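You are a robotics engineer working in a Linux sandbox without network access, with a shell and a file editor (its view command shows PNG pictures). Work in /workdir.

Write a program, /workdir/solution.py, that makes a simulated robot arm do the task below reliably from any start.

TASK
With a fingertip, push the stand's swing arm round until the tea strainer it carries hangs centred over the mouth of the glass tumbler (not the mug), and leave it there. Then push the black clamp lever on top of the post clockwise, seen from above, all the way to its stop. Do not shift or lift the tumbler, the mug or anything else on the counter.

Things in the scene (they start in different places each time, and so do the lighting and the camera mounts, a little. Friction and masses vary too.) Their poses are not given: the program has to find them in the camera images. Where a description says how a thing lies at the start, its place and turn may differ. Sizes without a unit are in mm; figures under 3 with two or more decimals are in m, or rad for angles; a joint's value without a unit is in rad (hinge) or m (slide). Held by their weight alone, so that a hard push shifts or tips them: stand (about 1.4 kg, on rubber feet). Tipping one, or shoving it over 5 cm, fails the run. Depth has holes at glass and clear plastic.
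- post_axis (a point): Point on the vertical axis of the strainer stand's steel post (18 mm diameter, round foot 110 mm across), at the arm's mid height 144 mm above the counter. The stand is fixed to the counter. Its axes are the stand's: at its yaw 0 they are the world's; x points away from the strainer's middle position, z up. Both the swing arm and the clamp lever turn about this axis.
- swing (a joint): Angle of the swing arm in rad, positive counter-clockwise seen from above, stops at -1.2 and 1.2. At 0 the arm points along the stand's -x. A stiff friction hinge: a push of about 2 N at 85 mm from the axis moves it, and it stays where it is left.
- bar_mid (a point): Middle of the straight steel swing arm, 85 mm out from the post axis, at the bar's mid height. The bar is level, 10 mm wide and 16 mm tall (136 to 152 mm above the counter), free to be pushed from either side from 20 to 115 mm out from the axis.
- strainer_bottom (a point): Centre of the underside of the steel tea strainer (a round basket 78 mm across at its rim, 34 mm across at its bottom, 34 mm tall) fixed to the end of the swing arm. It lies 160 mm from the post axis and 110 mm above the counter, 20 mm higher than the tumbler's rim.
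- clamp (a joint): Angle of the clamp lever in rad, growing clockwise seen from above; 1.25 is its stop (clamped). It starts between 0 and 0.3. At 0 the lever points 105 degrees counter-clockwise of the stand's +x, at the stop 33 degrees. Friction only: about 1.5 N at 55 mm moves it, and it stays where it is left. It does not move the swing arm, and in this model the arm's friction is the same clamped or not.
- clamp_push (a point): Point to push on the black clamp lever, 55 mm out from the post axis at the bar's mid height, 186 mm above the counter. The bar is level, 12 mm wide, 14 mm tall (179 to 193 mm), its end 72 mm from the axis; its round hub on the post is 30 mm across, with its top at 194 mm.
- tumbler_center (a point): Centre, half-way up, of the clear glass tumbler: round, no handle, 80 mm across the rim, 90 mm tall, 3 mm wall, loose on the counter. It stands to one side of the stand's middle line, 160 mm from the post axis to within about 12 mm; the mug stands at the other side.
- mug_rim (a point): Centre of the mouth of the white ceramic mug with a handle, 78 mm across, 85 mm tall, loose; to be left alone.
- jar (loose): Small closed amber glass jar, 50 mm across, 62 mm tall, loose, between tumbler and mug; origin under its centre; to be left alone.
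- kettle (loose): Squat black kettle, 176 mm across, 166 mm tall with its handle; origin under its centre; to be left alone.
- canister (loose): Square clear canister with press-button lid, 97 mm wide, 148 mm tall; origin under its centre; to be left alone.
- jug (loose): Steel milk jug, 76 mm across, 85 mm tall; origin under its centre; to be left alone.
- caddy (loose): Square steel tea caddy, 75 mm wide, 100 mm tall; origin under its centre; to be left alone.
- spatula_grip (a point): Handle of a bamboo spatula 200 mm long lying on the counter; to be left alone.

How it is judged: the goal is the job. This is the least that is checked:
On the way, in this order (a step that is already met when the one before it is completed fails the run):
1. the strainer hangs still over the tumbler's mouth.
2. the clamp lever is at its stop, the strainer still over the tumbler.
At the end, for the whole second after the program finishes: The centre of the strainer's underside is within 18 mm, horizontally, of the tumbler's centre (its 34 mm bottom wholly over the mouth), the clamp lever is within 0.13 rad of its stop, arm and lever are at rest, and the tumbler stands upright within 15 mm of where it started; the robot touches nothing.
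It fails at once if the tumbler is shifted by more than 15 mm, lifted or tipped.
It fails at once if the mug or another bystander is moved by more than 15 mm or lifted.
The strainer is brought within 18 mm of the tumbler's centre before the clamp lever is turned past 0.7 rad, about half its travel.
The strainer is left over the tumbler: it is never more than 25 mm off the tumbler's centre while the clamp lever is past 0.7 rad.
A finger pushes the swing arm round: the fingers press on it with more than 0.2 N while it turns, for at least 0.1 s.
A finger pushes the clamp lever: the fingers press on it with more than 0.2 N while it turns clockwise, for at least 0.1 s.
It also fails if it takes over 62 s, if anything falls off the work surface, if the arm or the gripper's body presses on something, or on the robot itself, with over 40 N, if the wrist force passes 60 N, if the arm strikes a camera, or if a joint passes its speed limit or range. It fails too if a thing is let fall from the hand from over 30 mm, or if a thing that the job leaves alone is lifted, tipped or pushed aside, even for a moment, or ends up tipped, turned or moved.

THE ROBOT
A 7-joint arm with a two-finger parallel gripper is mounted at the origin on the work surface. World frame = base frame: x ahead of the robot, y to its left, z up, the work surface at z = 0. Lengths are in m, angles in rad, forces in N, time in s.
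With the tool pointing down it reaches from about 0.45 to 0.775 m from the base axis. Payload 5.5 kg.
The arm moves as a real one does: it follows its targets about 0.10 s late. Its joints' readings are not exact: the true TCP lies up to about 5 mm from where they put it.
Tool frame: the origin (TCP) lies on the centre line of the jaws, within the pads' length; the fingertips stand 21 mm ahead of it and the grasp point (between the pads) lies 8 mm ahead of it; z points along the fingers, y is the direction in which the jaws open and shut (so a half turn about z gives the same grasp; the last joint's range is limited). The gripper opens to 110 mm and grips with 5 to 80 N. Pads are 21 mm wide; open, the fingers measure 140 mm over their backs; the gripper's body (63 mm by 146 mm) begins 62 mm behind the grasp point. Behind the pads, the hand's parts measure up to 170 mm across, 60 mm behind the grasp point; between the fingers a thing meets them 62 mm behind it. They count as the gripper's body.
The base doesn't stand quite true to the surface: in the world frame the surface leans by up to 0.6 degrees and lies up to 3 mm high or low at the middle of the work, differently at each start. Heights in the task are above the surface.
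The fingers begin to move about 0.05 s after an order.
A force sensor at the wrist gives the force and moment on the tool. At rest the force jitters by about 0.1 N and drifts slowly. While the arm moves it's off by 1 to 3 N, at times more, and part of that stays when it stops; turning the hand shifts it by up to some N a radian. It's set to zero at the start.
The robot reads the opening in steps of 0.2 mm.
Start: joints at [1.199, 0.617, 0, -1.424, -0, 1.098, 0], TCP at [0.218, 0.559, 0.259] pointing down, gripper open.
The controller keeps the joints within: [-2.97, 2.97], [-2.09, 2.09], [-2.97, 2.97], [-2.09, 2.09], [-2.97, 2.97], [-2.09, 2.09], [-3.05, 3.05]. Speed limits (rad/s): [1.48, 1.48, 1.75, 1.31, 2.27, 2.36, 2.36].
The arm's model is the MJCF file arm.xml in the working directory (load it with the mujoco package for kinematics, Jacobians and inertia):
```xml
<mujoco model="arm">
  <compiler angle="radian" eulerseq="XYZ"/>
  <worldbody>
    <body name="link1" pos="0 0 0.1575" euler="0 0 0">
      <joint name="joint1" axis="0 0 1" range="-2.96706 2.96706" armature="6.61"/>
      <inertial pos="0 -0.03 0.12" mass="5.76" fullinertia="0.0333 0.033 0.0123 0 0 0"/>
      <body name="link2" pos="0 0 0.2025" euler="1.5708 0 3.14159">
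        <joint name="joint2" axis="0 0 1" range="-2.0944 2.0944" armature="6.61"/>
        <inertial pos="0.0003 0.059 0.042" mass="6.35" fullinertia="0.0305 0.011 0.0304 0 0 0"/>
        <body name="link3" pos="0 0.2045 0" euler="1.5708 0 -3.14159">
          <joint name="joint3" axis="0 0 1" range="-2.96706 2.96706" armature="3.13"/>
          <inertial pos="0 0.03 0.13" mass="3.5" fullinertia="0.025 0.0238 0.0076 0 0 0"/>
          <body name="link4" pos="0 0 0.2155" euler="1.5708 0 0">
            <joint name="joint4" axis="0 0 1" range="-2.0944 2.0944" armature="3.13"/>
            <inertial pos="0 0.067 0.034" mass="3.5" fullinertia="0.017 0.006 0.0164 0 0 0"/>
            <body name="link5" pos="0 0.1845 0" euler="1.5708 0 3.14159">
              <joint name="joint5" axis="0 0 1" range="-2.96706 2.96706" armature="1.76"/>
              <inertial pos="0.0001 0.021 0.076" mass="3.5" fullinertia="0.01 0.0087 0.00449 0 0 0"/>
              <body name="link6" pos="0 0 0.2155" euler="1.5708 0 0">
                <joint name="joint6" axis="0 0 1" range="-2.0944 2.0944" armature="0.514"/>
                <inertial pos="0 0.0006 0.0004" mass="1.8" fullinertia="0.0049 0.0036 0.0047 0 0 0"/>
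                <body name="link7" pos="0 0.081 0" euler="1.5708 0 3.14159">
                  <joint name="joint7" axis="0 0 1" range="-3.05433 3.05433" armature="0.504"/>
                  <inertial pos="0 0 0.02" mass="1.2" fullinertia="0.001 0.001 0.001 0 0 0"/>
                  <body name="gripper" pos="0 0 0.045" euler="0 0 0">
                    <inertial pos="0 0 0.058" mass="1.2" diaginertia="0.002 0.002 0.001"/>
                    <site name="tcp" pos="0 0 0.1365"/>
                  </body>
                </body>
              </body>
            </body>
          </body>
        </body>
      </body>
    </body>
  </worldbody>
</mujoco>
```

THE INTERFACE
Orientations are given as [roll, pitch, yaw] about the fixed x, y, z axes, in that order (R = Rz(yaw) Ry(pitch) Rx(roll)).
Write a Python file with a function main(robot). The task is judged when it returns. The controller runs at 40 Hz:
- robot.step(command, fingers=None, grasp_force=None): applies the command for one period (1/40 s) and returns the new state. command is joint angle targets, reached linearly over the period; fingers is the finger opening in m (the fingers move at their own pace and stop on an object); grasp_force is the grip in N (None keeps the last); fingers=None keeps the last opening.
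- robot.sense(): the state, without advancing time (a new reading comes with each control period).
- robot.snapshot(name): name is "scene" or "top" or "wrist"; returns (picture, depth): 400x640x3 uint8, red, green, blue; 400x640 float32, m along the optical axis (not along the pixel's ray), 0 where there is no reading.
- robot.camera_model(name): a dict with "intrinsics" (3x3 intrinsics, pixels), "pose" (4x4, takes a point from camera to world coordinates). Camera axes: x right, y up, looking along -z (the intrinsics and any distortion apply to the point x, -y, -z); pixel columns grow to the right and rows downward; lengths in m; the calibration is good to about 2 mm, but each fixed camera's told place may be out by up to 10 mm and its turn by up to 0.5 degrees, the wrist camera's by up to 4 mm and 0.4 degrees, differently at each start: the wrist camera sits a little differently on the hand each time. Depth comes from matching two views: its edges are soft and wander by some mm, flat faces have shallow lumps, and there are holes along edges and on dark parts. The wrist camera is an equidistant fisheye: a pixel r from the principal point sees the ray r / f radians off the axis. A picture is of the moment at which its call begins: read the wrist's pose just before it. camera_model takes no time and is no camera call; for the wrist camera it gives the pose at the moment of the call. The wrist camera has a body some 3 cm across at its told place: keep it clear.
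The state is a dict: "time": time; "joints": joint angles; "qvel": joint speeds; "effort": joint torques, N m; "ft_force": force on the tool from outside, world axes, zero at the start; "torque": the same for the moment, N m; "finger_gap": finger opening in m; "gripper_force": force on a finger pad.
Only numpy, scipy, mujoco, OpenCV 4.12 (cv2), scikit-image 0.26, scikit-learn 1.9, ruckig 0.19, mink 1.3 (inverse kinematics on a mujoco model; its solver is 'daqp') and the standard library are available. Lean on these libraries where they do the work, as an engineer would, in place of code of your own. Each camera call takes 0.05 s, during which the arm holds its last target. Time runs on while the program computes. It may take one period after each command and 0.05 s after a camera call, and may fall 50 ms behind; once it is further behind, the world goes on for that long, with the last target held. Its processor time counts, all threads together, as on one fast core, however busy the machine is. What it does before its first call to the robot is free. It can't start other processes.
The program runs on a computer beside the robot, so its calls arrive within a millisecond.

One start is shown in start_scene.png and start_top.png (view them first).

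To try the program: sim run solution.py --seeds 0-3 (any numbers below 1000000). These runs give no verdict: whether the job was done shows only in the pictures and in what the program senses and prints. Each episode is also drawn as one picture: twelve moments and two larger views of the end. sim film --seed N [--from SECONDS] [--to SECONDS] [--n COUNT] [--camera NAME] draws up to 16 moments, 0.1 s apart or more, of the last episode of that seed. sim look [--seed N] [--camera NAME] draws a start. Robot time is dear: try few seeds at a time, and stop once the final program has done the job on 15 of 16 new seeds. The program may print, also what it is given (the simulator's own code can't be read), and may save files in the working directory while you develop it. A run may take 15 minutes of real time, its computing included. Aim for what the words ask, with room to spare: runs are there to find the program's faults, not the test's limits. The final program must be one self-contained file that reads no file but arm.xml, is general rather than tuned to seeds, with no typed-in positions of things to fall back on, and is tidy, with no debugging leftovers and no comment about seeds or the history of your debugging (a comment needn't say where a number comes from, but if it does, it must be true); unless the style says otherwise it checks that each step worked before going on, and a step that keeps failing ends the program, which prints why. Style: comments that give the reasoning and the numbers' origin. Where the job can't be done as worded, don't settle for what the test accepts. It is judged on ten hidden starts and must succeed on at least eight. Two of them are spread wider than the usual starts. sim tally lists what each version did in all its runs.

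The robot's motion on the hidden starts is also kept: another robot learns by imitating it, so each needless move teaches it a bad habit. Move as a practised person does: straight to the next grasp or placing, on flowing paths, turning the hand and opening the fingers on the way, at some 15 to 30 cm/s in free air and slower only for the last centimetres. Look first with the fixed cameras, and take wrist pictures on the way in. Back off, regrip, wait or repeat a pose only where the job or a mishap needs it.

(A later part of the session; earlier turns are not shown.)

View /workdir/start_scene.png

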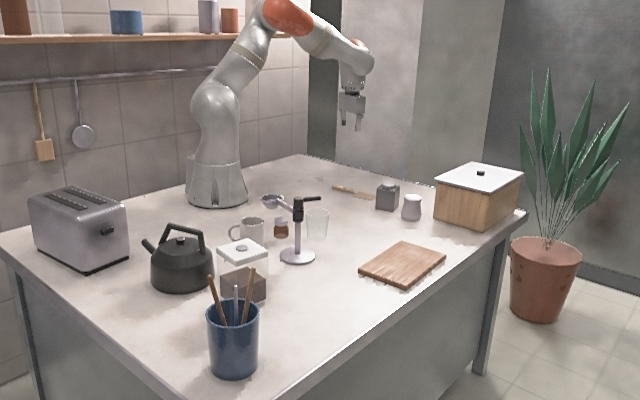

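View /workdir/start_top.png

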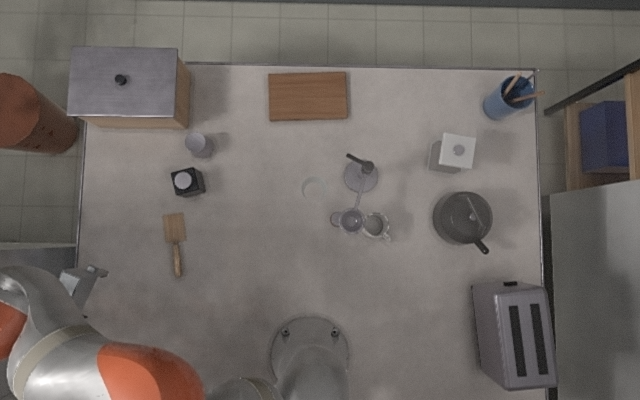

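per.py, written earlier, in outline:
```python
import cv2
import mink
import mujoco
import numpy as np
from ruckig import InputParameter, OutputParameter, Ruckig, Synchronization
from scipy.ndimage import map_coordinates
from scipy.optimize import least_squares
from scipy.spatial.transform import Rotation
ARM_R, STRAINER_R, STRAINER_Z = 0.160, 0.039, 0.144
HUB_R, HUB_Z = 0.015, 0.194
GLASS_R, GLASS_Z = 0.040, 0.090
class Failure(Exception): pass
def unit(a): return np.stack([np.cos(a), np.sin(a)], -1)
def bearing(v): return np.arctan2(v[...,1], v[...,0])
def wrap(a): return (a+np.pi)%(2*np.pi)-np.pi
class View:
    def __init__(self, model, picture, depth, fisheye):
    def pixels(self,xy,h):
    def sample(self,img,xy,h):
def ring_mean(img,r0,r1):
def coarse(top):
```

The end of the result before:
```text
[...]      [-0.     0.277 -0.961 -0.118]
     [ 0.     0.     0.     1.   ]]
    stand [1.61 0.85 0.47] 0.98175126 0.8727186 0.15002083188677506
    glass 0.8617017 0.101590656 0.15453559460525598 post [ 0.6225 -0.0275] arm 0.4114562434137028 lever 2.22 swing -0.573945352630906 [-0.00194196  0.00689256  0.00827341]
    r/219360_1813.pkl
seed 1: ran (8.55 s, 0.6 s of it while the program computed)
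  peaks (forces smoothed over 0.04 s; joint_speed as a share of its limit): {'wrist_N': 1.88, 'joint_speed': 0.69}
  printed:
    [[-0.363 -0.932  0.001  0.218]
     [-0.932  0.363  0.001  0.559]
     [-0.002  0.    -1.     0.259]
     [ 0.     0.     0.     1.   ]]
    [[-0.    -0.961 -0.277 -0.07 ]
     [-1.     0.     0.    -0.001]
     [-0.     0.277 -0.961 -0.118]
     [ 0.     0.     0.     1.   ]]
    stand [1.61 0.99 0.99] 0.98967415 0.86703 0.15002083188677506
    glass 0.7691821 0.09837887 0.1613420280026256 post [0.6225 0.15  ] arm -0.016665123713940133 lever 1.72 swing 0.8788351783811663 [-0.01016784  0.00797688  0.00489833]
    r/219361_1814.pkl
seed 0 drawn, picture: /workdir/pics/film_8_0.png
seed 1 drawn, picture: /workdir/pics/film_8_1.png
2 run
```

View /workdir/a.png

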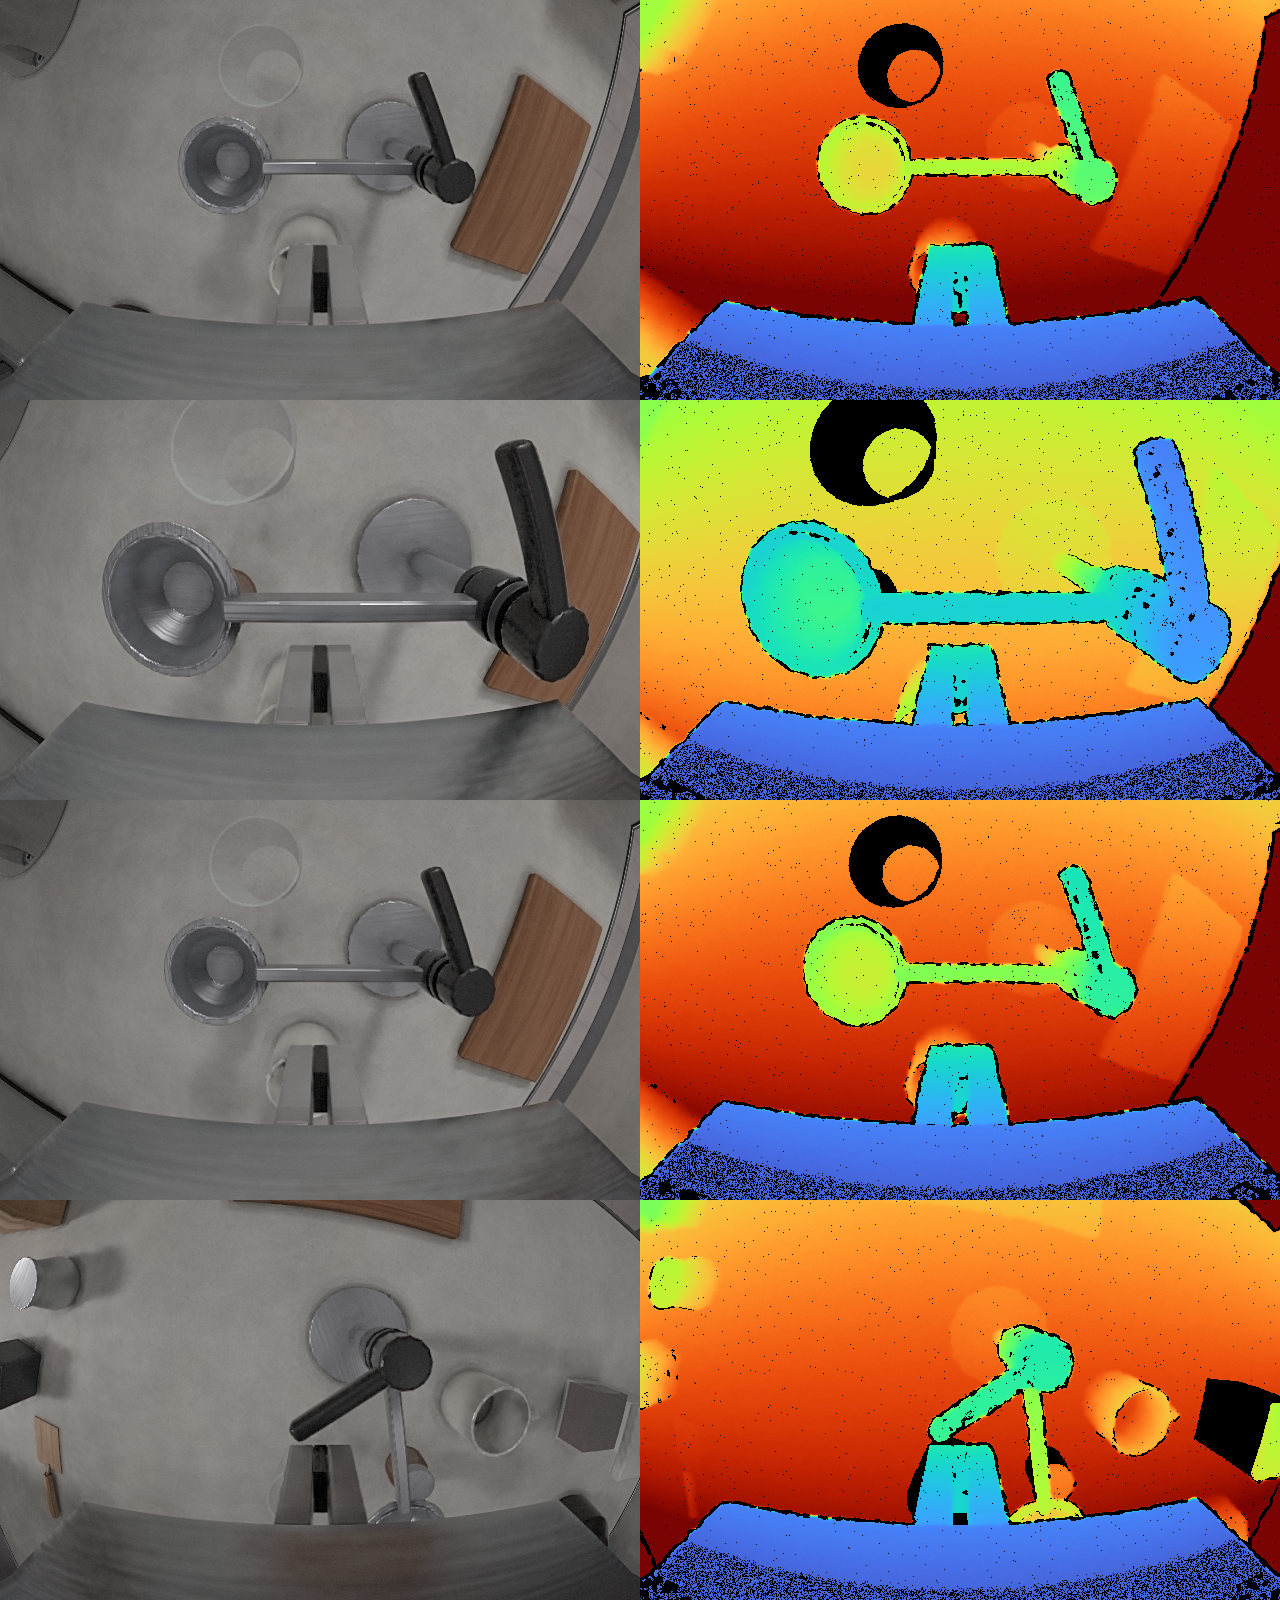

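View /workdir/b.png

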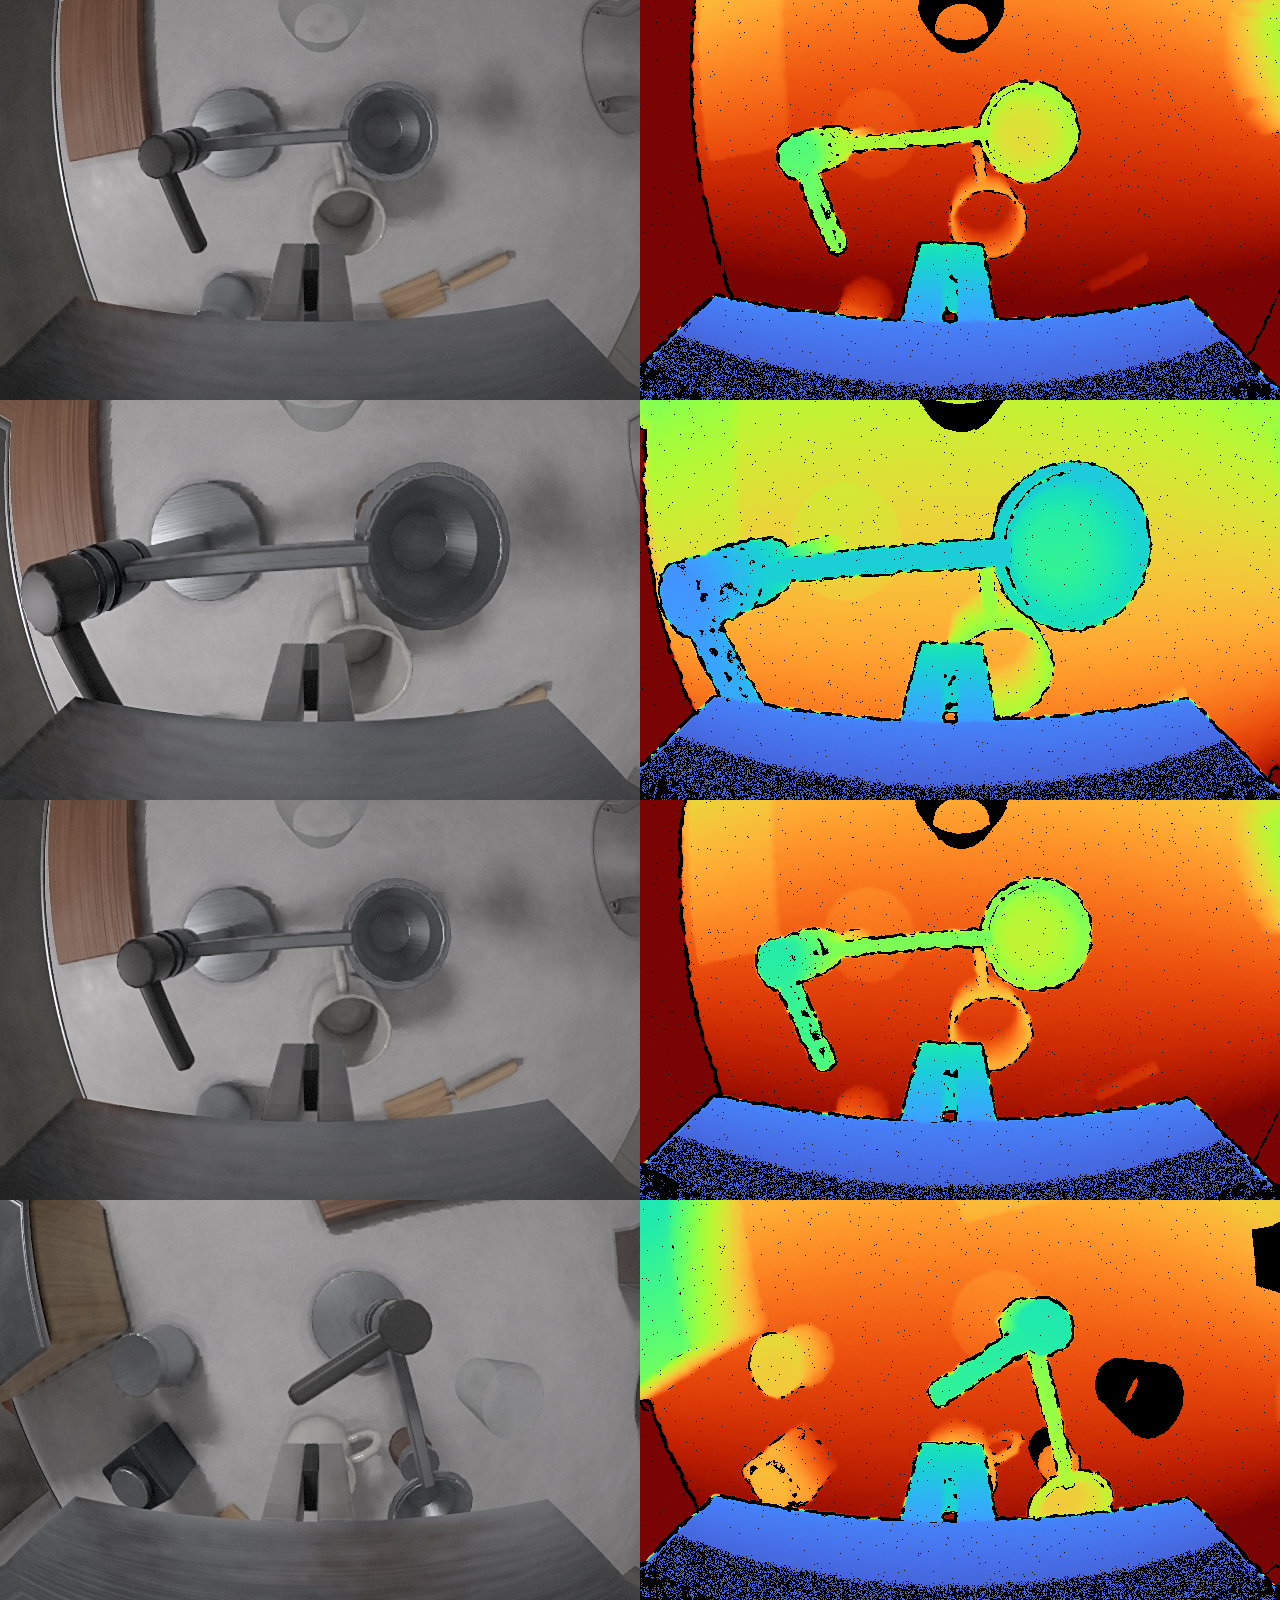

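```bash
cd /workdir; cat > t2.py <<'E'
from per import *
import glob,pickle,time
rows=[]
for f in sorted(glob.glob('r/*')):
    sn,st=pickle.load(open(f,'rb'));ims=[]
    top=View(*sn[0][1:4],False);post,arm,lever,glass=coarse(top)
    for n,m,im,d,s in sn:
        if n!='wrist':continue
        v=View(m,im,d,True);print(v.plane,v.plane@[*post,1])
        ok=(v.height>.1)&(v.height<.21);P=v.P[ok];h=v.height[ok];o=np.argsort(h);P=P[o];h=h[o]
        a=(P[:,:2]-post)@unit(arm);b=(P[:,:2]-post)@unit(arm+np.pi/2)
        I=np.zeros((450,480,3),'u1');c=cv2.applyColorMap(((h-.1)/.11*255).astype('u1')[:,None],cv2.COLORMAP_TURBO)[:,0]
        u=(a*1800+80).astype(int);w=(150-b*1800).astype(int);k=(u>=0)&(u<480)&(w>=0)&(w<280);I[w[k],u[k]]=c[k]
        w=(450-(h-.1)*1500).astype(int).clip(0,449);I[w[k],u[k]]=c[k]
        for z in (.144,.152,.194): I[int(450-(z-.1)*1500),::4]=255
        ims.append(I)
        T=m['pose'];Tt=np.array([[0,-.961,-.277,-.07],[-1,0,0,-.001],[0,.277,-.961,-.118],[0,0,0,1]])@np.linalg.inv(T)
        Q=v.P[d>0]@Tt[:3,:3].T+Tt[:3,3]
        for z0 in (.015,0,-.02):
          q=Q[(abs(Q[:,2]-z0)<.003)&(abs(Q[:,0])<.02)&(abs(Q[:,1])<.04)];print('  finger',z0,np.percentile(q[:,0],50).round(4),np.percentile(q[:,1],[1,99]).round(4),end='')
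        print()
    rows.append(np.hstack(ims))
cv2.imwrite('a.png',np.vstack(rows))
E
python t2.py
```

View /workdir/a.png

```text
stand [1.61 0.85 0.47] 0.98175126 0.8727186 0.15002083188677506
glass 0.8617017 0.101590656 0.15453559460525598 post [ 0.6225 -0.0275] arm 0.4114562434137028 lever 2.22 swing -0.573945352630906 [-0.00194196  0.00689256  0.00827341]
[-0.00553161 -0.00208793  0.00992121] 0.006535200497632137
  finger 0.015 -0.0076 [-0.0197  0.0147]  finger 0 -0.008 [-0.0197  0.0159]  finger -0.02 -0.0081 [-0.0171  0.0141]
[-0.00536771 -0.00230761  0.01000208] 0.006724134964989007
  finger 0.015 -0.0076 [-0.0197  0.0391]  finger 0 -0.0079 [-0.0165  0.0151]  finger -0.02 -0.0081 [-0.0174  0.0153]
[-0.00548793 -0.00204214  0.00993395] 0.0065738788873334975
  finger 0.015 -0.0075 [-0.0172  0.0171]  finger 0 -0.0081 [-0.0188  0.0137]  finger -0.02 -0.0081 [-0.0174  0.0151]
[-0.00413471  0.00656675  0.0099609 ] 0.007206452121108409
  finger 0.015 -0.0076 [-0.0158  0.0134]  finger 0 -0.0081 [-0.0171  0.0135]  finger -0.02 -0.0081 [-0.0181  0.0136]
stand [1.61 0.99 0.99] 0.98967415 0.86703 0.15002083188677506
glass 0.7691821 0.09837887 0.1613420280026256 post [0.6225 0.15  ] arm -0.016665123713940133 lever 1.72 swing 0.8788351783811663 [-0.01016784  0.00797688  0.00489833]
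[-0.00669926 -0.00095004  0.00981706] 0.005504261617413023
  finger 0.015 -0.0086 [-0.0123  0.0215]  finger 0 -0.0088 [-0.0111  0.0181]  finger -0.02 -0.0089 [-0.0121  0.0178]
[-0.00604057 -0.00196339  0.00912537] 0.005070602372629292
  finger 0.015 -0.0086 [-0.0151  0.0202]  finger 0 -0.0088 [-0.0111  0.0177]  finger -0.02 -0.009 [-0.0123  0.0175]
[-0.00641107 -0.00129845  0.00956409] 0.005378427965983979
  finger 0.015 -0.0085 [-0.0104  0.0214]  finger 0 -0.0088 [-0.0113  0.0198]  finger -0.02 -0.0088 [-0.0121  0.0191]
[-0.00971212 -0.00249924  0.01190899] 0.005488312887662046
  finger 0.015 -0.0087 [-0.0126  0.0224]  finger 0 -0.0088 [-0.0121  0.0224]  finger -0.02 -0.0089 [-0.0129  0.0197]
```

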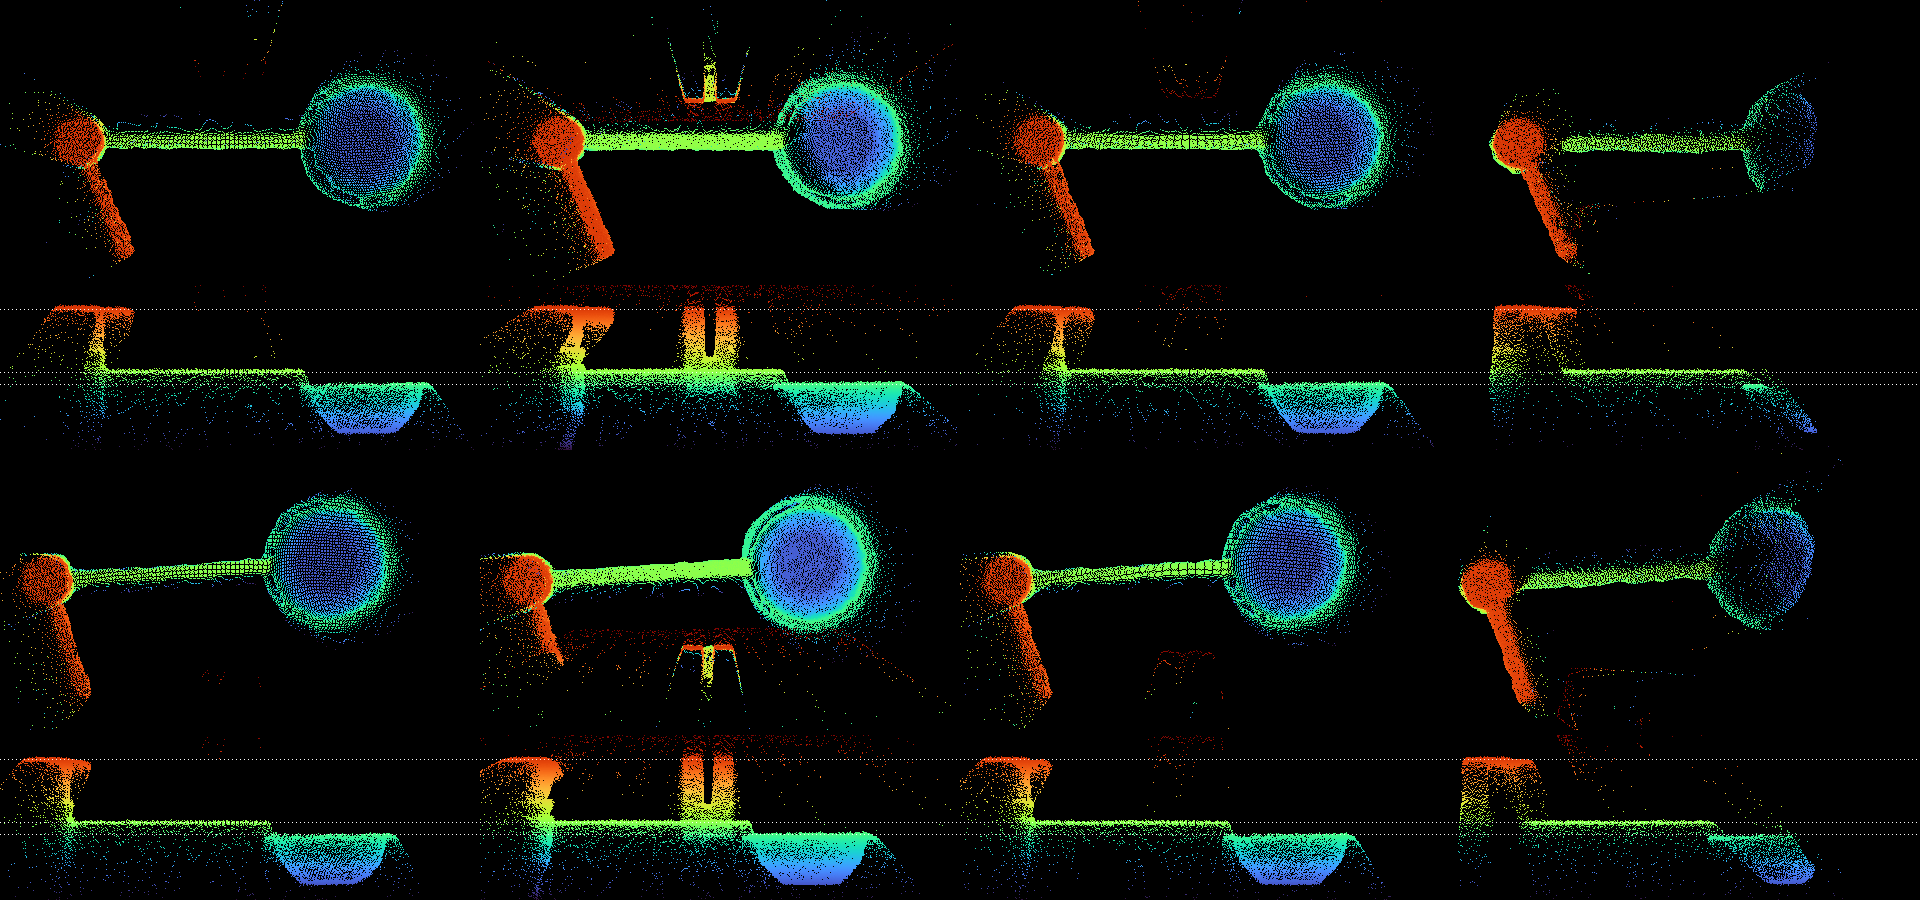

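```bash
cd /workdir; cat > solution.py <<'E'
"""Swing the tea strainer over the glass tumbler, then push the clamp lever to its stop.

The top camera finds the stand and the tumbler roughly. The wrist camera, which is kept on the
side the finger pushes towards, then measures them to a millimetre or two. Both pushes are arcs
about the post, made with the shut fingers. Nothing shows where the lever's stop is (the foot is
round, so the stand's yaw can't be seen), so the stop is felt with the wrist force sensor.

A "bearing" is a direction in the world's xy plane; a "height" is above the counter.
"""
from dataclasses import dataclass
from functools import lru_cache

import cv2
import mink
import mujoco
import numpy as np
from ruckig import InputParameter, OutputParameter, Ruckig, Synchronization

cv2.setNumThreads(1)  # processor time is charged for all threads together

# Sizes from the task's description (m, rad).
PERIOD = 1 / 40
JOINT_SPEEDS = np.array([1.48, 1.48, 1.75, 1.31, 2.27, 2.36, 2.36])
TIP_AHEAD = 0.021                             # fingertips ahead of the TCP
FINGER_HALF = np.array([0.0105, 0.015])       # shut fingers: 21 mm by (140 - 110) mm
ARM_LENGTH, BAR_HALF, BAR_TOP = 0.160, 0.005, 0.152
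STRAINER_RADIUS, STRAINER_TOP = 0.039, 0.144
HUB_RADIUS, HUB_TOP = 0.015, 0.194
LEVER_HALF = 0.006
LEVER_TRAVEL = (0.95, 1.25)                   # starts at 0 to 0.3, stops at 1.25
GLASS_RADIUS, GLASS_TOP = 0.040, 0.090

# Where the fingers push. At 92 mm out they clear both the lever's end (72) and the strainer's
# rim (121). With the tips 137 mm high they cover the bar, and the hand's body, 73 mm higher,
# passes 16 mm over the hub. At 175 mm they cover the lever and pass 23 mm over the bar.
BAR_RADIUS, BAR_TIP = 0.092, 0.137
LEVER_RADIUS, LEVER_TIP = 0.052, 0.175
CLEAR_TIP = 0.220        # tips above all of the stand, even with the counter 10 mm out
STANDOFF = 0.012         # gap before a push: three times the wrist camera's 4 mm error

TRAVEL_SPEED = 0.30      # m/s in free air
CREEP_SPEED = 0.30       # rad/s (16 mm/s): the arm's 0.1 s lag then overruns the stop by 2 mm
STOP_FORCE = 0.9         # N of rise; the stand would rock at about 4 N (14 N x 55 / 186 mm)
COLLISION_FORCE = 12.0   # N, far above either push plus the sensor's 3 N of error
ARC_TOLERANCE = 0.006    # m; with the tumbler 12 mm off the arc this makes 13.4 of the 18 mm
ATTEMPTS = 3


class Failure(Exception):
    """A step did not work and the program can't go on."""


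def unit(angle):
    return np.stack([np.cos(angle), np.sin(angle)], -1)


def bearing(vector):
    return np.arctan2(vector[..., 1], vector[..., 0])


def near(angle, reference):
    """The angle, give or take whole turns, that lies nearest the reference."""
    return reference + (angle - reference + np.pi) % (2 * np.pi) - np.pi


# ---------------------------------------------------------------- seeing

@lru_cache
def pixel_rays(focal, cx, cy, fisheye):
    """For each pixel, the point of its ray at unit depth (x right, y down, z ahead)."""
    row, col = np.mgrid[:400, :640]
    x, y = (col - cx) / focal, (row - cy) / focal
    if fisheye:
        off_axis = np.hypot(x, y) + 1e-9
        x, y = np.array([x, y]) * np.tan(off_axis) / off_axis
    return np.stack([x, y, np.ones_like(x)], -1).astype(np.float32)


class View:
    """One picture, with each pixel's height above the counter as that picture shows it."""

    def __init__(self, robot, name):
        model = robot.camera_model(name)
        self.picture, depth = robot.snapshot(name)
        intrinsics, pose = np.asarray(model["intrinsics"]), np.asarray(model["pose"])
        self.focal, self.centre = intrinsics[0, 0], intrinsics[:2, 2]
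        self.axes, self.eye = pose[:3, :3] * [1, -1, -1], pose[:3, 3]
        self.fisheye = name == "wrist"
        self.holes = depth == 0
        rays = pixel_rays(self.focal, *self.centre, self.fisheye)

        # Measuring from the counter's own plane cancels the camera's error in height and tilt.
        seen = ~self.holes[::8, ::8]
        points = (rays[::8, ::8] * depth[::8, ::8, None])[seen] @ self.axes.T + self.eye
        points = points[(abs(points[:, 2]) < 0.03) & (np.hypot(*points[:, :2].T) < 0.85)]
        if len(points) < 100:
            raise Failure(f"the {name} camera does not see the counter")
        design, flat = np.c_[points[:, :2], np.ones(len(points))], slice(None)
        for tolerance in (0.012, 0.007, 0.005, 0.005):  # sheds the board, the foot and the like
            self.plane = np.linalg.lstsq(design[flat], points[flat, 2], rcond=None)[0]
            flat = abs(design @ self.plane - points[:, 2]) < tolerance
        self.up = np.r_[-self.plane[:2], 1.0]
        rise = rays.reshape(-1, 3) @ (self.up @ self.axes).astype(np.float32)
        self.height = rise.reshape(depth.shape) * depth
        self.height += self.up @ self.eye - self.plane[2]
        self.height[self.holes] = np.nan

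    def counter_z(self, xy):
        return xy @ self.plane[:2] + self.plane[2]

    def between(self, low, high):
        return (self.height > low) & (self.height < high)

    def sample(self, xy, height, *images):
        """The images' values at a 2-D array of places, taken to lie at the given height."""
        points = np.dstack([xy, self.counter_z(xy)]) + height * self.up
        local = (points - self.eye) @ self.axes
        if self.fisheye:
            sideways = np.hypot(local[..., 0], local[..., 1]) + 1e-9
            scale = np.arctan2(sideways, local[..., 2]) / sideways
        else:
            scale = 1 / local[..., 2]
        pixels = np.float32(local[..., :2] * (self.focal * scale)[..., None] + self.centre)
        return [cv2.remap(np.float32(image), pixels, None, cv2.INTER_LINEAR) for image in images]


def square_grid(centre, half_width, cell):
    steps = np.arange(-half_width, half_width + cell / 2, cell)
    return np.dstack(np.meshgrid(centre[0] + steps, centre[1] + steps))


def ring_mean(image, inner, outer, cell):
    """At each cell of a grid, the image's mean over a ring round that cell."""
    n = int(outer / cell) + 1
    radius = np.hypot(*np.mgrid[-n:n + 1, -n:n + 1]) * cell
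    ring = np.float32((radius >= inner) & (radius < outer))
    return cv2.filter2D(image, -1, ring / ring.sum())


def survey(top):
    """Rough places of the post, the strainer and the tumbler, from the top camera."""
    cell = 0.003  # about one pixel
    grid = square_grid((0.55, 0.0), 0.42, cell)  # all that the arm can reach ahead of it
    tall = top.height > GLASS_TOP + 0.005

    def peaks(score):
        found = (score == cv2.dilate(score, np.ones((7, 7)))) & (score > 0.2)
        return grid[found], score[found]

    # The strainer is a free-standing disc. Soft depth edges make it look a little lower.
    level, around = top.sample(grid, 0.135, top.between(0.095, 0.160), tall)
    strainers, strainer_scores = peaks(
        ring_mean(level, 0, 0.032, cell) - ring_mean(around, 0.048, 0.060, cell))

    # The hub is a small high knob. Its darkness counts too, as dark parts may have no depth.
    grey = cv2.cvtColor(top.picture, cv2.COLOR_RGB2GRAY)
    high, shade, around = top.sample(grid, HUB_TOP, top.between(0.165, 0.215), grey, tall)
    dark = np.clip(2 * (1 - shade / np.median(shade)), 0, 1)
    hubs, hub_scores = peaks(
        ring_mean((high + dark) / 2, 0, HUB_RADIUS, cell) - ring_mean(around, 0.028, 0.045, cell))

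    # The stand is the best pair of the two that lie an arm's length apart (perfect score: 2).
    apart = np.linalg.norm(strainers[:, None] - hubs, axis=-1)
    scores = strainer_scores[:, None] + hub_scores - ((apart - ARM_LENGTH) / 0.025) ** 2
    if scores.max(initial=0) < 1.0:
        raise Failure("the top camera does not show the strainer stand")
    i, j = np.unravel_index(scores.argmax(), scores.shape)
    strainer, post = strainers[i], hubs[j]

    # Glass gives no depth: the tumbler is a ring of holes with, unlike the mug, nothing solid.
    holes, solid = top.sample(grid, GLASS_TOP, top.holes, top.between(0.025, GLASS_TOP + 0.005))
    score = (ring_mean(holes, 0.035, GLASS_RADIUS, cell) - ring_mean(holes, 0.044, 0.050, cell)
             - 2 * ring_mean(solid, 0, 0.045, cell))
    score[abs(np.linalg.norm(grid - post, axis=-1) - ARM_LENGTH) > 0.03] = 0
    score[np.linalg.norm(grid - strainer, axis=-1) < 0.02] = 0  # the strainer's edge has holes
    if score.max() < 0.2:
        raise Failure("the top camera does not show the tumbler")
    return post, strainer, grid.reshape(-1, 2)[score.argmax()]


def find_circle(view, inside, outside, guess, reach, radius, height):
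    """Centre of a level circle that parts two masks, and the share of its edge that is seen."""
    cell, band = 0.001, 0.003
    grid = square_grid(guess, reach + radius + band, cell)
    side, = view.sample(grid, height, np.float32(inside) - outside)
    score = (ring_mean(side, radius - band, radius, cell)
             - ring_mean(side, radius, radius + band, cell)) / 2
    score[np.linalg.norm(grid - guess, axis=-1) > reach] = -1
    return grid[score >= score.max() - 0.03].mean(0), score.max()


def find_spoke(view, post, radii, top):
    """Bearing of a bar that sticks out from the post, known by the height of its top."""
    step = 0.01
    angles = np.arange(0, 2 * np.pi, step)
    places = post + unit(angles)[:, None] * np.linspace(*radii, 20)[:, None]
    cover = view.sample(places, top, view.between(top - 0.003, top + 0.006))[0].mean(1)
    if cover.max() < 0.4:
        raise Failure(f"the wrist camera does not show the bar {1000 * top:.0f} mm high")
    best = angles[cover.argmax()]
    angles = near(angles, best)
    return np.average(angles, weights=cover * (abs(angles - best) < 0.35))


@dataclass
class Stand:
    """What is known of the stand and the tumbler, brought up to date by each wrist picture."""
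    post: np.ndarray
    arm: float
    glass: np.ndarray
    lever: float = np.nan
    counter_z: float = 0.0

    @property
    def strainer(self):
        return self.post + ARM_LENGTH * unit(self.arm)

    @property
    def to_go(self):
        """The turn that would bring the strainer nearest to the tumbler's centre."""
        return near(bearing(self.glass - self.post), self.arm) - self.arm

    def see_post(self, view, reach=0.012):
        cap = view.between(HUB_TOP - 0.004, HUB_TOP + 0.008)
        post, seen = find_circle(view, cap, view.height < HUB_TOP - 0.004,
                                 self.post, reach, HUB_RADIUS, HUB_TOP)
        if seen < 0.2:
            raise Failure("the wrist camera does not show the post's hub")
        self.post, self.counter_z = post, view.counter_z(post)

    def see_arm(self, view):
        self.arm = near(find_spoke(view, self.post, (0.06, 0.11), BAR_TOP), self.arm)

    def see_lever(self, view):
        self.lever = near(find_spoke(view, self.post, (0.03, 0.065), HUB_TOP - 0.001), self.arm)

    def see_glass(self, view):
        """Keeps the earlier estimate if little of the rim is in sight."""
        # The holes along the stand's own edges are not glass.
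        by_stand = cv2.dilate(np.uint8(view.height > GLASS_TOP + 0.005), np.ones((9, 9))) > 0
        glass, seen = find_circle(view, view.holes & ~by_stand, view.height < GLASS_TOP,
                                  self.glass, 0.02, GLASS_RADIUS, GLASS_TOP)
        print('glass',seen,glass-self.glass) #DBG
        if seen > 0.3:
            self.glass = glass


# ---------------------------------------------------------------- moving

class Axis:
    """A jerk-limited coordinate (or pair of them) whose goal may be changed in mid-move."""

    def __init__(self, value, acceleration):
        value = np.atleast_1d(value).tolist()
        self.size = n = len(value)
        self.generator, self.now, self.next = Ruckig(n, PERIOD), InputParameter(n), OutputParameter(n)
        self.now.synchronization = Synchronization.Phase
        self.now.max_acceleration = [acceleration] * n
        self.now.max_jerk = [6 * acceleration] * n
        self.now.max_velocity = [1.0] * n
        self.halt_at(value)

    def halt_at(self, value):
        self.now.current_position = self.now.target_position = np.atleast_1d(value).tolist()
        self.now.current_velocity = self.now.current_acceleration = [0.0] * self.size

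    def to(self, goal, speed):
        self.now.target_position = np.atleast_1d(goal).tolist()
        self.now.max_velocity = [speed] * self.size

    def advance(self):
        self.generator.update(self.now, self.next)
        self.next.pass_to_input(self.now)

    @property
    def value(self):
        return np.squeeze(self.now.current_position)[()]

    @property
    def left(self):
        return np.linalg.norm(self.value - self.now.target_position)


class Hand:
    """Moves the downward-pointing hand in polar coordinates about a movable pivot.

    With the pivot on the post, a push is a move of the one coordinate `angle`. The pivot itself
    is carried in polar coordinates about the robot's base, which keeps the long first move out
    of the zone near the base that the arm can't reach. Moves of the axes overlap, so that
    corners are rounded. `yaw` is the bearing of the side of the hand that carries the camera.
    """
    ARC_SCALE = 0.6  # m per rad of the pivot's bearing: the middle of the arm's reach

    def __init__(self, robot, model, angle):
        self.robot, self.state = robot, robot.sense()
        self.command, self.actual = mink.Configuration(model), mink.Configuration(model)
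        self.command.update(self.state["joints"])
        self.reach_task = mink.FrameTask("tcp", "site", 1.0, 1.0)
        elbow_task = mink.PostureTask(model, cost=[0, 0, 0.1, 0, 0, 0, 0])  # keeps the elbow up
        elbow_task.set_target(np.zeros(7))
        self.tasks = [self.reach_task, elbow_task]
        speeds = {f"joint{i + 1}": 0.9 * speed for i, speed in enumerate(JOINT_SPEEDS)}
        self.limits = [mink.ConfigurationLimit(model, min_distance_from_limits=0.03),
                       mink.VelocityLimit(model, speeds)]

        tcp = self.measured_pose()
        self.pivot = Axis(self.about_base(tcp[:2, 3] - BAR_RADIUS * unit(angle)), 0.5)
        self.angle = Axis(angle, 4.0)
        self.radius = Axis(BAR_RADIUS, 0.4)
        self.tip_z = Axis(tcp[2, 3] - TIP_AHEAD, 0.6)
        self.yaw = Axis(bearing(-tcp[:2, 0]), 4.0)
        self.axes = [self.pivot, self.angle, self.radius, self.tip_z, self.yaw]

    def about_base(self, xy):
        return [self.ARC_SCALE * bearing(xy), np.linalg.norm(xy)]

    def pivot_to(self, xy, speed):
        self.pivot.to(self.about_base(xy), speed)

    def measured_pose(self):
        self.actual.update(self.state["joints"])
        return self.actual.get_transform_frame_to_world("tcp", "site").as_matrix()

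    def measured_angle(self, post):
        return near(bearing(self.measured_pose()[:2, 3] - post), self.angle.value)

    def look(self):
        self.state = self.robot.sense()
        return View(self.robot, "wrist")

    def step(self, guarded=True):
        for axis in self.axes:
            axis.advance()
        arc, distance = self.pivot.value
        xy = distance * unit(arc / self.ARC_SCALE) + self.radius.value * unit(self.angle.value)
        down = mink.SO3.from_rpy_radians(0.0, np.pi, self.yaw.value)
        self.reach_task.set_target(mink.SE3.from_rotation_and_translation(
            down, np.r_[xy, self.tip_z.value + TIP_AHEAD]))
        velocity = mink.solve_ik(self.command, self.tasks, PERIOD, "daqp", damping=1e-6,
                                 limits=self.limits)
        self.command.integrate_inplace(velocity, PERIOD)
        self.state = self.robot.step(self.command.q, fingers=0.0, grasp_force=10.0)
        if guarded and np.linalg.norm(self.state["ft_force"]) > COLLISION_FORCE:
            raise Failure("the hand ran into something")

    def run_until(self, done, guarded=True):
        while not done():
            self.step(guarded)

    def finish(self, guarded=True):
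        """Completes all moves, and lets the arm make up its 0.1 s of lag."""
        self.run_until(lambda: all(axis.left < 1e-4 for axis in self.axes), guarded)
        for _ in range(4):
            self.step(guarded)


def lead(radius, bar_half, skew=0.0, gap=0.0):
    """Angle about the post between a bar and the middle of the fingers that push it.

    skew is the angle between the bar and the fingers' pushing face.
    """
    return np.arcsin((bar_half + gap + FINGER_HALF @ abs(unit(skew))) / radius)


# ---------------------------------------------------------------- the job

def behind_bar(stand):
    """Where to come down: on the side of the bar away from the tumbler."""
    return stand.arm - np.sign(stand.to_go) * lead(BAR_RADIUS, BAR_HALF, gap=STANDOFF)


def facing(stand, arm, sense):
    """Yaw that lays the fingers flat on the bar, camera ahead, within the last joint's range."""
    ahead = bearing(stand.post + BAR_RADIUS * unit(arm))
    yaw = near(arm, np.pi) - np.pi - sense * np.pi / 2
    return np.clip(yaw, ahead - 2.9, ahead + 2.9)


def fly_to_bar(hand, stand):
    """Brings the hand, turning on the way, to just short of the point above the push's start."""
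    hand.pivot_to(stand.post, TRAVEL_SPEED)
    hand.angle.to(behind_bar(stand), 1.5)
    yaw = facing(stand, stand.arm, np.sign(stand.to_go))
    seconds = max(hand.pivot.left / TRAVEL_SPEED, 0.1)
    hand.yaw.to(yaw, np.clip(abs(yaw - hand.yaw.value) / seconds, 0.1, 1.8))
    hand.run_until(lambda: hand.pivot.left < 0.08)
    hand.tip_z.to(CLEAR_TIP, 0.05)
    hand.run_until(lambda: hand.pivot.left < 0.012 and hand.yaw.left < 0.15
                   and hand.angle.left < 0.1)


def first_look(hand, stand):
    """Replaces the top camera's estimates, which may be 20 mm out, with the wrist camera's."""
    view, rough_strainer = hand.look(), stand.strainer
    stand.see_post(view, reach=0.035)
    stand.see_arm(view)
    stand.see_lever(view)
    stand.glass = stand.glass + stand.strainer - rough_strainer  # same error for things so close
    stand.see_glass(view)
    print(stand) #DBG


def push_bar(hand, stand):
    """Comes down behind the bar and pushes it round until the strainer is over the tumbler."""
    sense, speed = np.sign(stand.to_go), 0.8
    hand.pivot_to(stand.post, 0.1)
    hand.angle.to(behind_bar(stand), speed)
    hand.yaw.to(facing(stand, stand.arm, sense), speed)
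    hand.tip_z.to(stand.counter_z + BAR_TIP, 0.18)
    hand.run_until(lambda: hand.tip_z.left < 0.012)

    def push_on(trail):
        goal = stand.arm + stand.to_go
        hand.angle.to(goal - sense * trail, speed)
        hand.yaw.to(facing(stand, goal, sense), speed)

    # Part of the way round, with the tumbler's rim still in sight, one picture shows how far the
    # finger really trails the bar. The camera's error on the hand then drops out of the result.
    nominal = lead(BAR_RADIUS, BAR_HALF)
    push_on(nominal)
    hand.run_until(lambda: hand.angle.left < min(0.15, abs(stand.to_go) / 4))
    view = hand.look()
    stand.see_arm(view)
    stand.see_glass(view)
    trail = sense * (stand.arm - hand.measured_angle(stand.post))
    print('trail',trail,nominal,stand.to_go,hand.state['time']) #DBG
    push_on(np.clip(trail, nominal - 0.07, nominal + 0.07))  # 0.07 rad: 6 mm, beyond any error
    hand.run_until(lambda: hand.angle.left < 0.001)

    # Leave the bar backwards and upwards, and check the result on the way.
    hand.angle.to(hand.angle.value - sense * 0.08, speed)
    hand.tip_z.to(stand.counter_z + LEVER_TIP, 0.15)
    hand.run_until(lambda: hand.tip_z.left < LEVER_TIP - BAR_TIP - 0.004)
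    view = hand.look()
    stand.see_arm(view)
    print('after',stand.to_go*.16,np.linalg.norm(stand.strainer-stand.glass),hand.state['time']) #DBG


def swing_strainer(hand, stand):
    for attempt in range(ATTEMPTS):
        if attempt:
            hand.tip_z.to(CLEAR_TIP, 0.18)
            hand.run_until(lambda: hand.tip_z.left < 0.01)
        fly_to_bar(hand, stand)
        if not attempt:
            first_look(hand, stand)
        push_bar(hand, stand)
        if abs(stand.to_go) * ARM_LENGTH < ARC_TOLERANCE:
            return
    raise Failure(f"the strainer stays {1000 * abs(stand.to_go) * ARM_LENGTH:.0f} mm along its "
                  "arc from the tumbler")


def creep_to_stop(hand):
    """Watches the force while the finger creeps on. True once it rises, False if it never does.

    The sensor's offset and the lever's friction are unknown but steady at a steady speed, so
    the last two readings are compared with those of a moment before.
    """
    forces = []
    while hand.angle.left > 0.001:
        hand.step()
        forces.append(hand.state["ft_force"][:2] @ -unit(hand.yaw.value))
        if len(forces) >= 8 and min(forces[-2:]) > np.median(forces[-20:-4]) + STOP_FORCE:
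            return True
    return False


def clamp(hand, stand):
    """Goes round to the lever and pushes it clockwise until the stop is felt."""
    start = stand.lever = near(stand.lever, hand.angle.value - np.pi / 2)
    earliest, latest = start - np.array(LEVER_TRAVEL)
    # One yaw for the whole push, as turning the hand upsets the force reading. It is the yaw at
    # which the fingers lie flat on the lever at the very end of its travel, so that until then
    # their outer edge does the pushing: the force is least there, and has no steps.
    yaw = near(latest - np.pi / 2, hand.yaw.value)

    def finger_at(lever, gap=0.0):
        return lever + lead(LEVER_RADIUS, LEVER_HALF, lever - latest, gap)

    hand.yaw.to(yaw, 1.8)
    hand.run_until(lambda: hand.tip_z.value > stand.counter_z + BAR_TOP + 0.008)
    hand.radius.to(LEVER_RADIUS, 0.1)
    hand.angle.to(finger_at(start, STANDOFF), 2.2)
    hand.run_until(lambda: hand.radius.left < 0.004 and hand.angle.left < 0.5
                   and hand.yaw.left < 0.8)

    end = finger_at(latest) - 0.12  # 6 mm more, for the errors of camera and arm
    hand.angle.to(end, 1.1)
    hand.run_until(lambda: hand.angle.value < finger_at(earliest) + 0.35)
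    print('slow',hand.state['time']) #DBG
    for _ in range(ATTEMPTS):
        hand.angle.to(end, CREEP_SPEED)
        hand.run_until(lambda: abs(hand.angle.now.current_velocity[0]) < CREEP_SPEED + 0.01)
        felt = creep_to_stop(hand)
        print('felt',felt,hand.state['time'],hand.angle.left) #DBG
        # The command runs ahead of the arm: take it back at once so as not to rock the stand.
        hand.angle.halt_at(hand.measured_angle(stand.post))
        hand.angle.to(hand.angle.value + 0.15, 1.0)
        hand.run_until(lambda: hand.angle.left < 0.1)
        view = hand.look()
        stand.see_post(view)
        stand.see_lever(view)
        turned = start - near(stand.lever, start)
        print('turned',turned,stand) #DBG
        # Unless the stop was felt, only the full travel proves that the lever has reached it.
        if turned > LEVER_TRAVEL[0 if felt else 1] - 0.06:
            return turned
    raise Failure(f"the lever turned {turned:.2f} rad and did not reach its stop")


def withdraw(hand, stand, guarded=True):
    hand.tip_z.to(stand.counter_z + CLEAR_TIP + 0.01, 0.18)
    hand.finish(guarded)


MODEL = mujoco.MjModel.from_xml_path("arm.xml")


def main(robot):
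    hand = None
    try:
        post, strainer, glass = survey(View(robot, "top"))
        arm = near(bearing(strainer - post), np.pi)
        stand = Stand(strainer - ARM_LENGTH * unit(arm), arm, glass)
        print(stand) #DBG
        hand = Hand(robot, MODEL, behind_bar(stand))
        swing_strainer(hand, stand)
        turned = clamp(hand, stand)
        withdraw(hand, stand)

        view = hand.look()
        stand.see_post(view)
        stand.see_arm(view)
        offset = np.linalg.norm(stand.strainer - stand.glass)
        print(stand,stand.to_go*.16) #DBG
        if offset > 0.018:
            raise Failure(f"the strainer ended {1000 * offset:.0f} mm off the tumbler's centre")
        print(f"Done: strainer {1000 * offset:.1f} mm off the tumbler's centre, "
              f"lever turned {turned:.2f} rad to its stop.")
    except Failure as failure:
        print(f"Stopped: {failure}.")
        if hand is not None:
            for axis in hand.axes:
                axis.halt_at(axis.value)
            withdraw(hand, stand, guarded=False)
E
cat > t3.py <<'E'
from solution import *
import glob,pickle,time
class R:
    def __init__(s,x): s.x=x
    def camera_model(s,n): return s.x[0]
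    def snapshot(s,n): return s.x[1:3]
if __name__=='__main__':
  for f in sorted(glob.glob('d/c*')):
    t=time.process_time();print(survey(View(R(pickle.load(open(f,'rb'))['top']),'top')),time.process_time()-t)
  for f in sorted(glob.glob('r/*')):
    sn,st=pickle.load(open(f,'rb'))
    post,s,g=survey(View(R(sn[0][1:]),'top'));arm=near(bearing(s-post),np.pi);S=Stand(s-.16*unit(arm),arm,g);print(S)
    for x in sn:
        if x[0]!='wrist':continue
        t=time.process_time();v=View(R(x[1:]),'wrist');s0=S.strainer
        S.see_post(v,.035);S.see_arm(v);S.see_lever(v);S.glass=S.glass+S.strainer-s0;S.see_glass(v);t=time.process_time()-t
        c,q=find_circle(v,v.between(.105,.16),v.height<.1,S.strainer,.01,.039,.144)
        print(S,(c-S.strainer).round(4),q,t)
E
python t3.py
```

```text
(array([ 0.625, -0.027]), array([ 0.487, -0.09 ]), array([ 0.469, -0.003])) 0.6655162290000001
(array([ 0.601, -0.096]), array([ 0.451, -0.039]), array([ 0.445, -0.111])) 0.6033537509999998
(array([ 0.574, -0.084]), array([ 0.424, -0.06 ]), array([ 0.436, -0.165])) 0.653212956
(array([0.619, 0.087]), array([0.472, 0.039]), array([ 0.523, -0.033])) 0.6651493820000001
(array([0.625, 0.15 ]), array([0.472, 0.15 ]), array([0.517, 0.027])) 0.6564421839999994
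(array([0.583, 0.024]), array([ 0.454, -0.06 ]), array([ 0.511, -0.111])) 0.6672642649999991
Stand(post=array([ 0.63122474, -0.02435117]), arm=np.float64(3.5439137514502335), glass=array([ 0.469, -0.003]), lever=nan, counter_z=0.0)
glass 0.79870415 [0.001  0.0025]
Stand(post=array([ 0.62372474, -0.03135117]), arm=np.float64(3.561610329018418), glass=array([ 0.46363166, -0.01009543]), lever=np.float64(2.4065662781807564), counter_z=np.float64(0.006514850116481645)) [0.001 0.001] 0.68339163 0.32731011800000065
glass 0.5318238 [-0.00133333  0.00666667]
Stand(post=array([ 0.62392474, -0.03175117]), arm=np.float64(3.6009335679814853), glass=array([ 0.46517622, -0.0095217 ]), lever=np.float64(2.3971525652253636), counter_z=np.float64(0.006747750365668225)) [0.     0.0085] 0.7073256 0.18825009299999973
glass 0.8273961 [ 0.003 -0.008]
Stand(post=array([ 0.62392474, -0.03225117]), arm=np.float64(3.545899292374388), glass=array([ 0.46449135, -0.01002553]), lever=np.float64(2.390331086248466), counter_z=np.float64(0.006582165870297984)) [0.0025 0.    ] 0.67049265 0.22323294300000018
glass 0.14548399 [-0.00164286 -0.00057143]
Stand(post=array([ 0.62392474, -0.02975117]), arm=np.float64(3.546629131314374), glass=array([ 0.46453732, -0.00763287]), lever=np.float64(2.379734476012188), counter_z=np.float64(0.00717702063109942)) [0.0017 0.001 ] 0.19265524 0.2091383320000002
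Stand(post=array([0.632, 0.15 ]), arm=np.float64(3.141592653589793), glass=array([0.517, 0.027]), lever=nan, counter_z=0.0)
glass 0.25547516 [0.0085 0.006 ]
Stand(post=array([0.63925, 0.138  ]), arm=np.float64(3.1836484989535307), glass=array([0.52439147, 0.00827305]), lever=np.float64(1.8648484443815683), counter_z=np.float64(0.005525151821271643)) [0.0035 0.    ] 0.6164061 0.19434869900000074
glass 0.09619062 [0.0055 0.018 ]
Stand(post=array([0.63775, 0.1385 ]), arm=np.float64(3.189524459212194), glass=array([0.52293376, 0.00783385]), lever=np.float64(1.8841342303418518), counter_z=np.float64(0.005026184857016835)) [0.006  0.0005] 0.6446971 0.16072388999999987
glass 0.2019104 [0.0085 0.007 ]
Stand(post=array([0.63915, 0.1393 ]), arm=np.float64(3.1991862794569226), glass=array([0.52441529, 0.00709011]), lever=np.float64(1.8779001976482101), counter_z=np.float64(0.0053862302248667325)) [0.0037 0.0013] 0.6319505 0.16003746700000043
glass 0.5162903 [0.0065 0.0045]
Stand(post=array([0.63848333, 0.14063333]), arm=np.float64(3.1839149973226686), glass=array([0.53012661, 0.01536378]), lever=np.float64(1.8745302598072033), counter_z=np.float64(0.005360724362942514)) [0.003 0.   ] 0.31526232 0.15928797399999972
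```

```bash
cd /workdir; OPENBLAS_NUM_THREADS=1 python t3.py | grep -o '[0-9.]*$' | head -30 | tr '\n' ' '; OPENBLAS_NUM_THREADS=1 python -m cProfile -s tottime t3.py | grep -A18 tottime
```

```text
0.36113861700000005 0.15670632500000004 0.18670629100000014 0.19898163899999988 0.20048303300000003 0.15559868099999985 0.11675546900000011 0.030080914000000014 0.029862836000000392 0.034836453999999684 0.03143225999999988 0.0367150930000002 0.03404257899999985 0.028030436000000325    ncalls  tottime  percall  cumtime  percall filename:lineno(function)
      104    1.171    0.011    1.171    0.011 {filter2D}
       64    0.154    0.002    0.225    0.004 solution.py:114(sample)
        2    0.055    0.028    0.159    0.079 solution.py:68(pixel_rays)
      425    0.051    0.000    0.051    0.000 {built-in method marshal.loads}
    66/63    0.045    0.001    0.049    0.001 {built-in method _imp.create_dynamic}
    66/55    0.045    0.001    0.063    0.001 {built-in method _imp.exec_dynamic}
      226    0.039    0.000    0.039    0.000 {method 'astype' of 'numpy.ndarray' objects}
       16    0.039    0.002    0.208    0.013 solution.py:82(__init__)
       96    0.034    0.000    0.034    0.000 {remap}
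      444    0.032    0.000    0.032    0.000 {method 'reduce' of 'numpy.ufunc' objects}
        8    0.029    0.004    0.029    0.004 {built-in method _pickle.load}
       96    0.029    0.000    0.030    0.000 _shape_base_impl.py:676(dstack)
      376    0.027    0.000    0.027    0.000 {built-in method numpy.array}
        8    0.020    0.002    1.217    0.152 solution.py:140(survey)
       52    0.018    0.000    0.018    0.000 shape_base.py:380(stack)
        2    0.015    0.007    0.015    0.007 numeric.py:247(ones_like)
      242    0.013    0.000    0.013    0.000 {built-in method builtins.eval}
  696/110    0.012    0.000    0.034    0.000 _parser.py:511(_parse)
```

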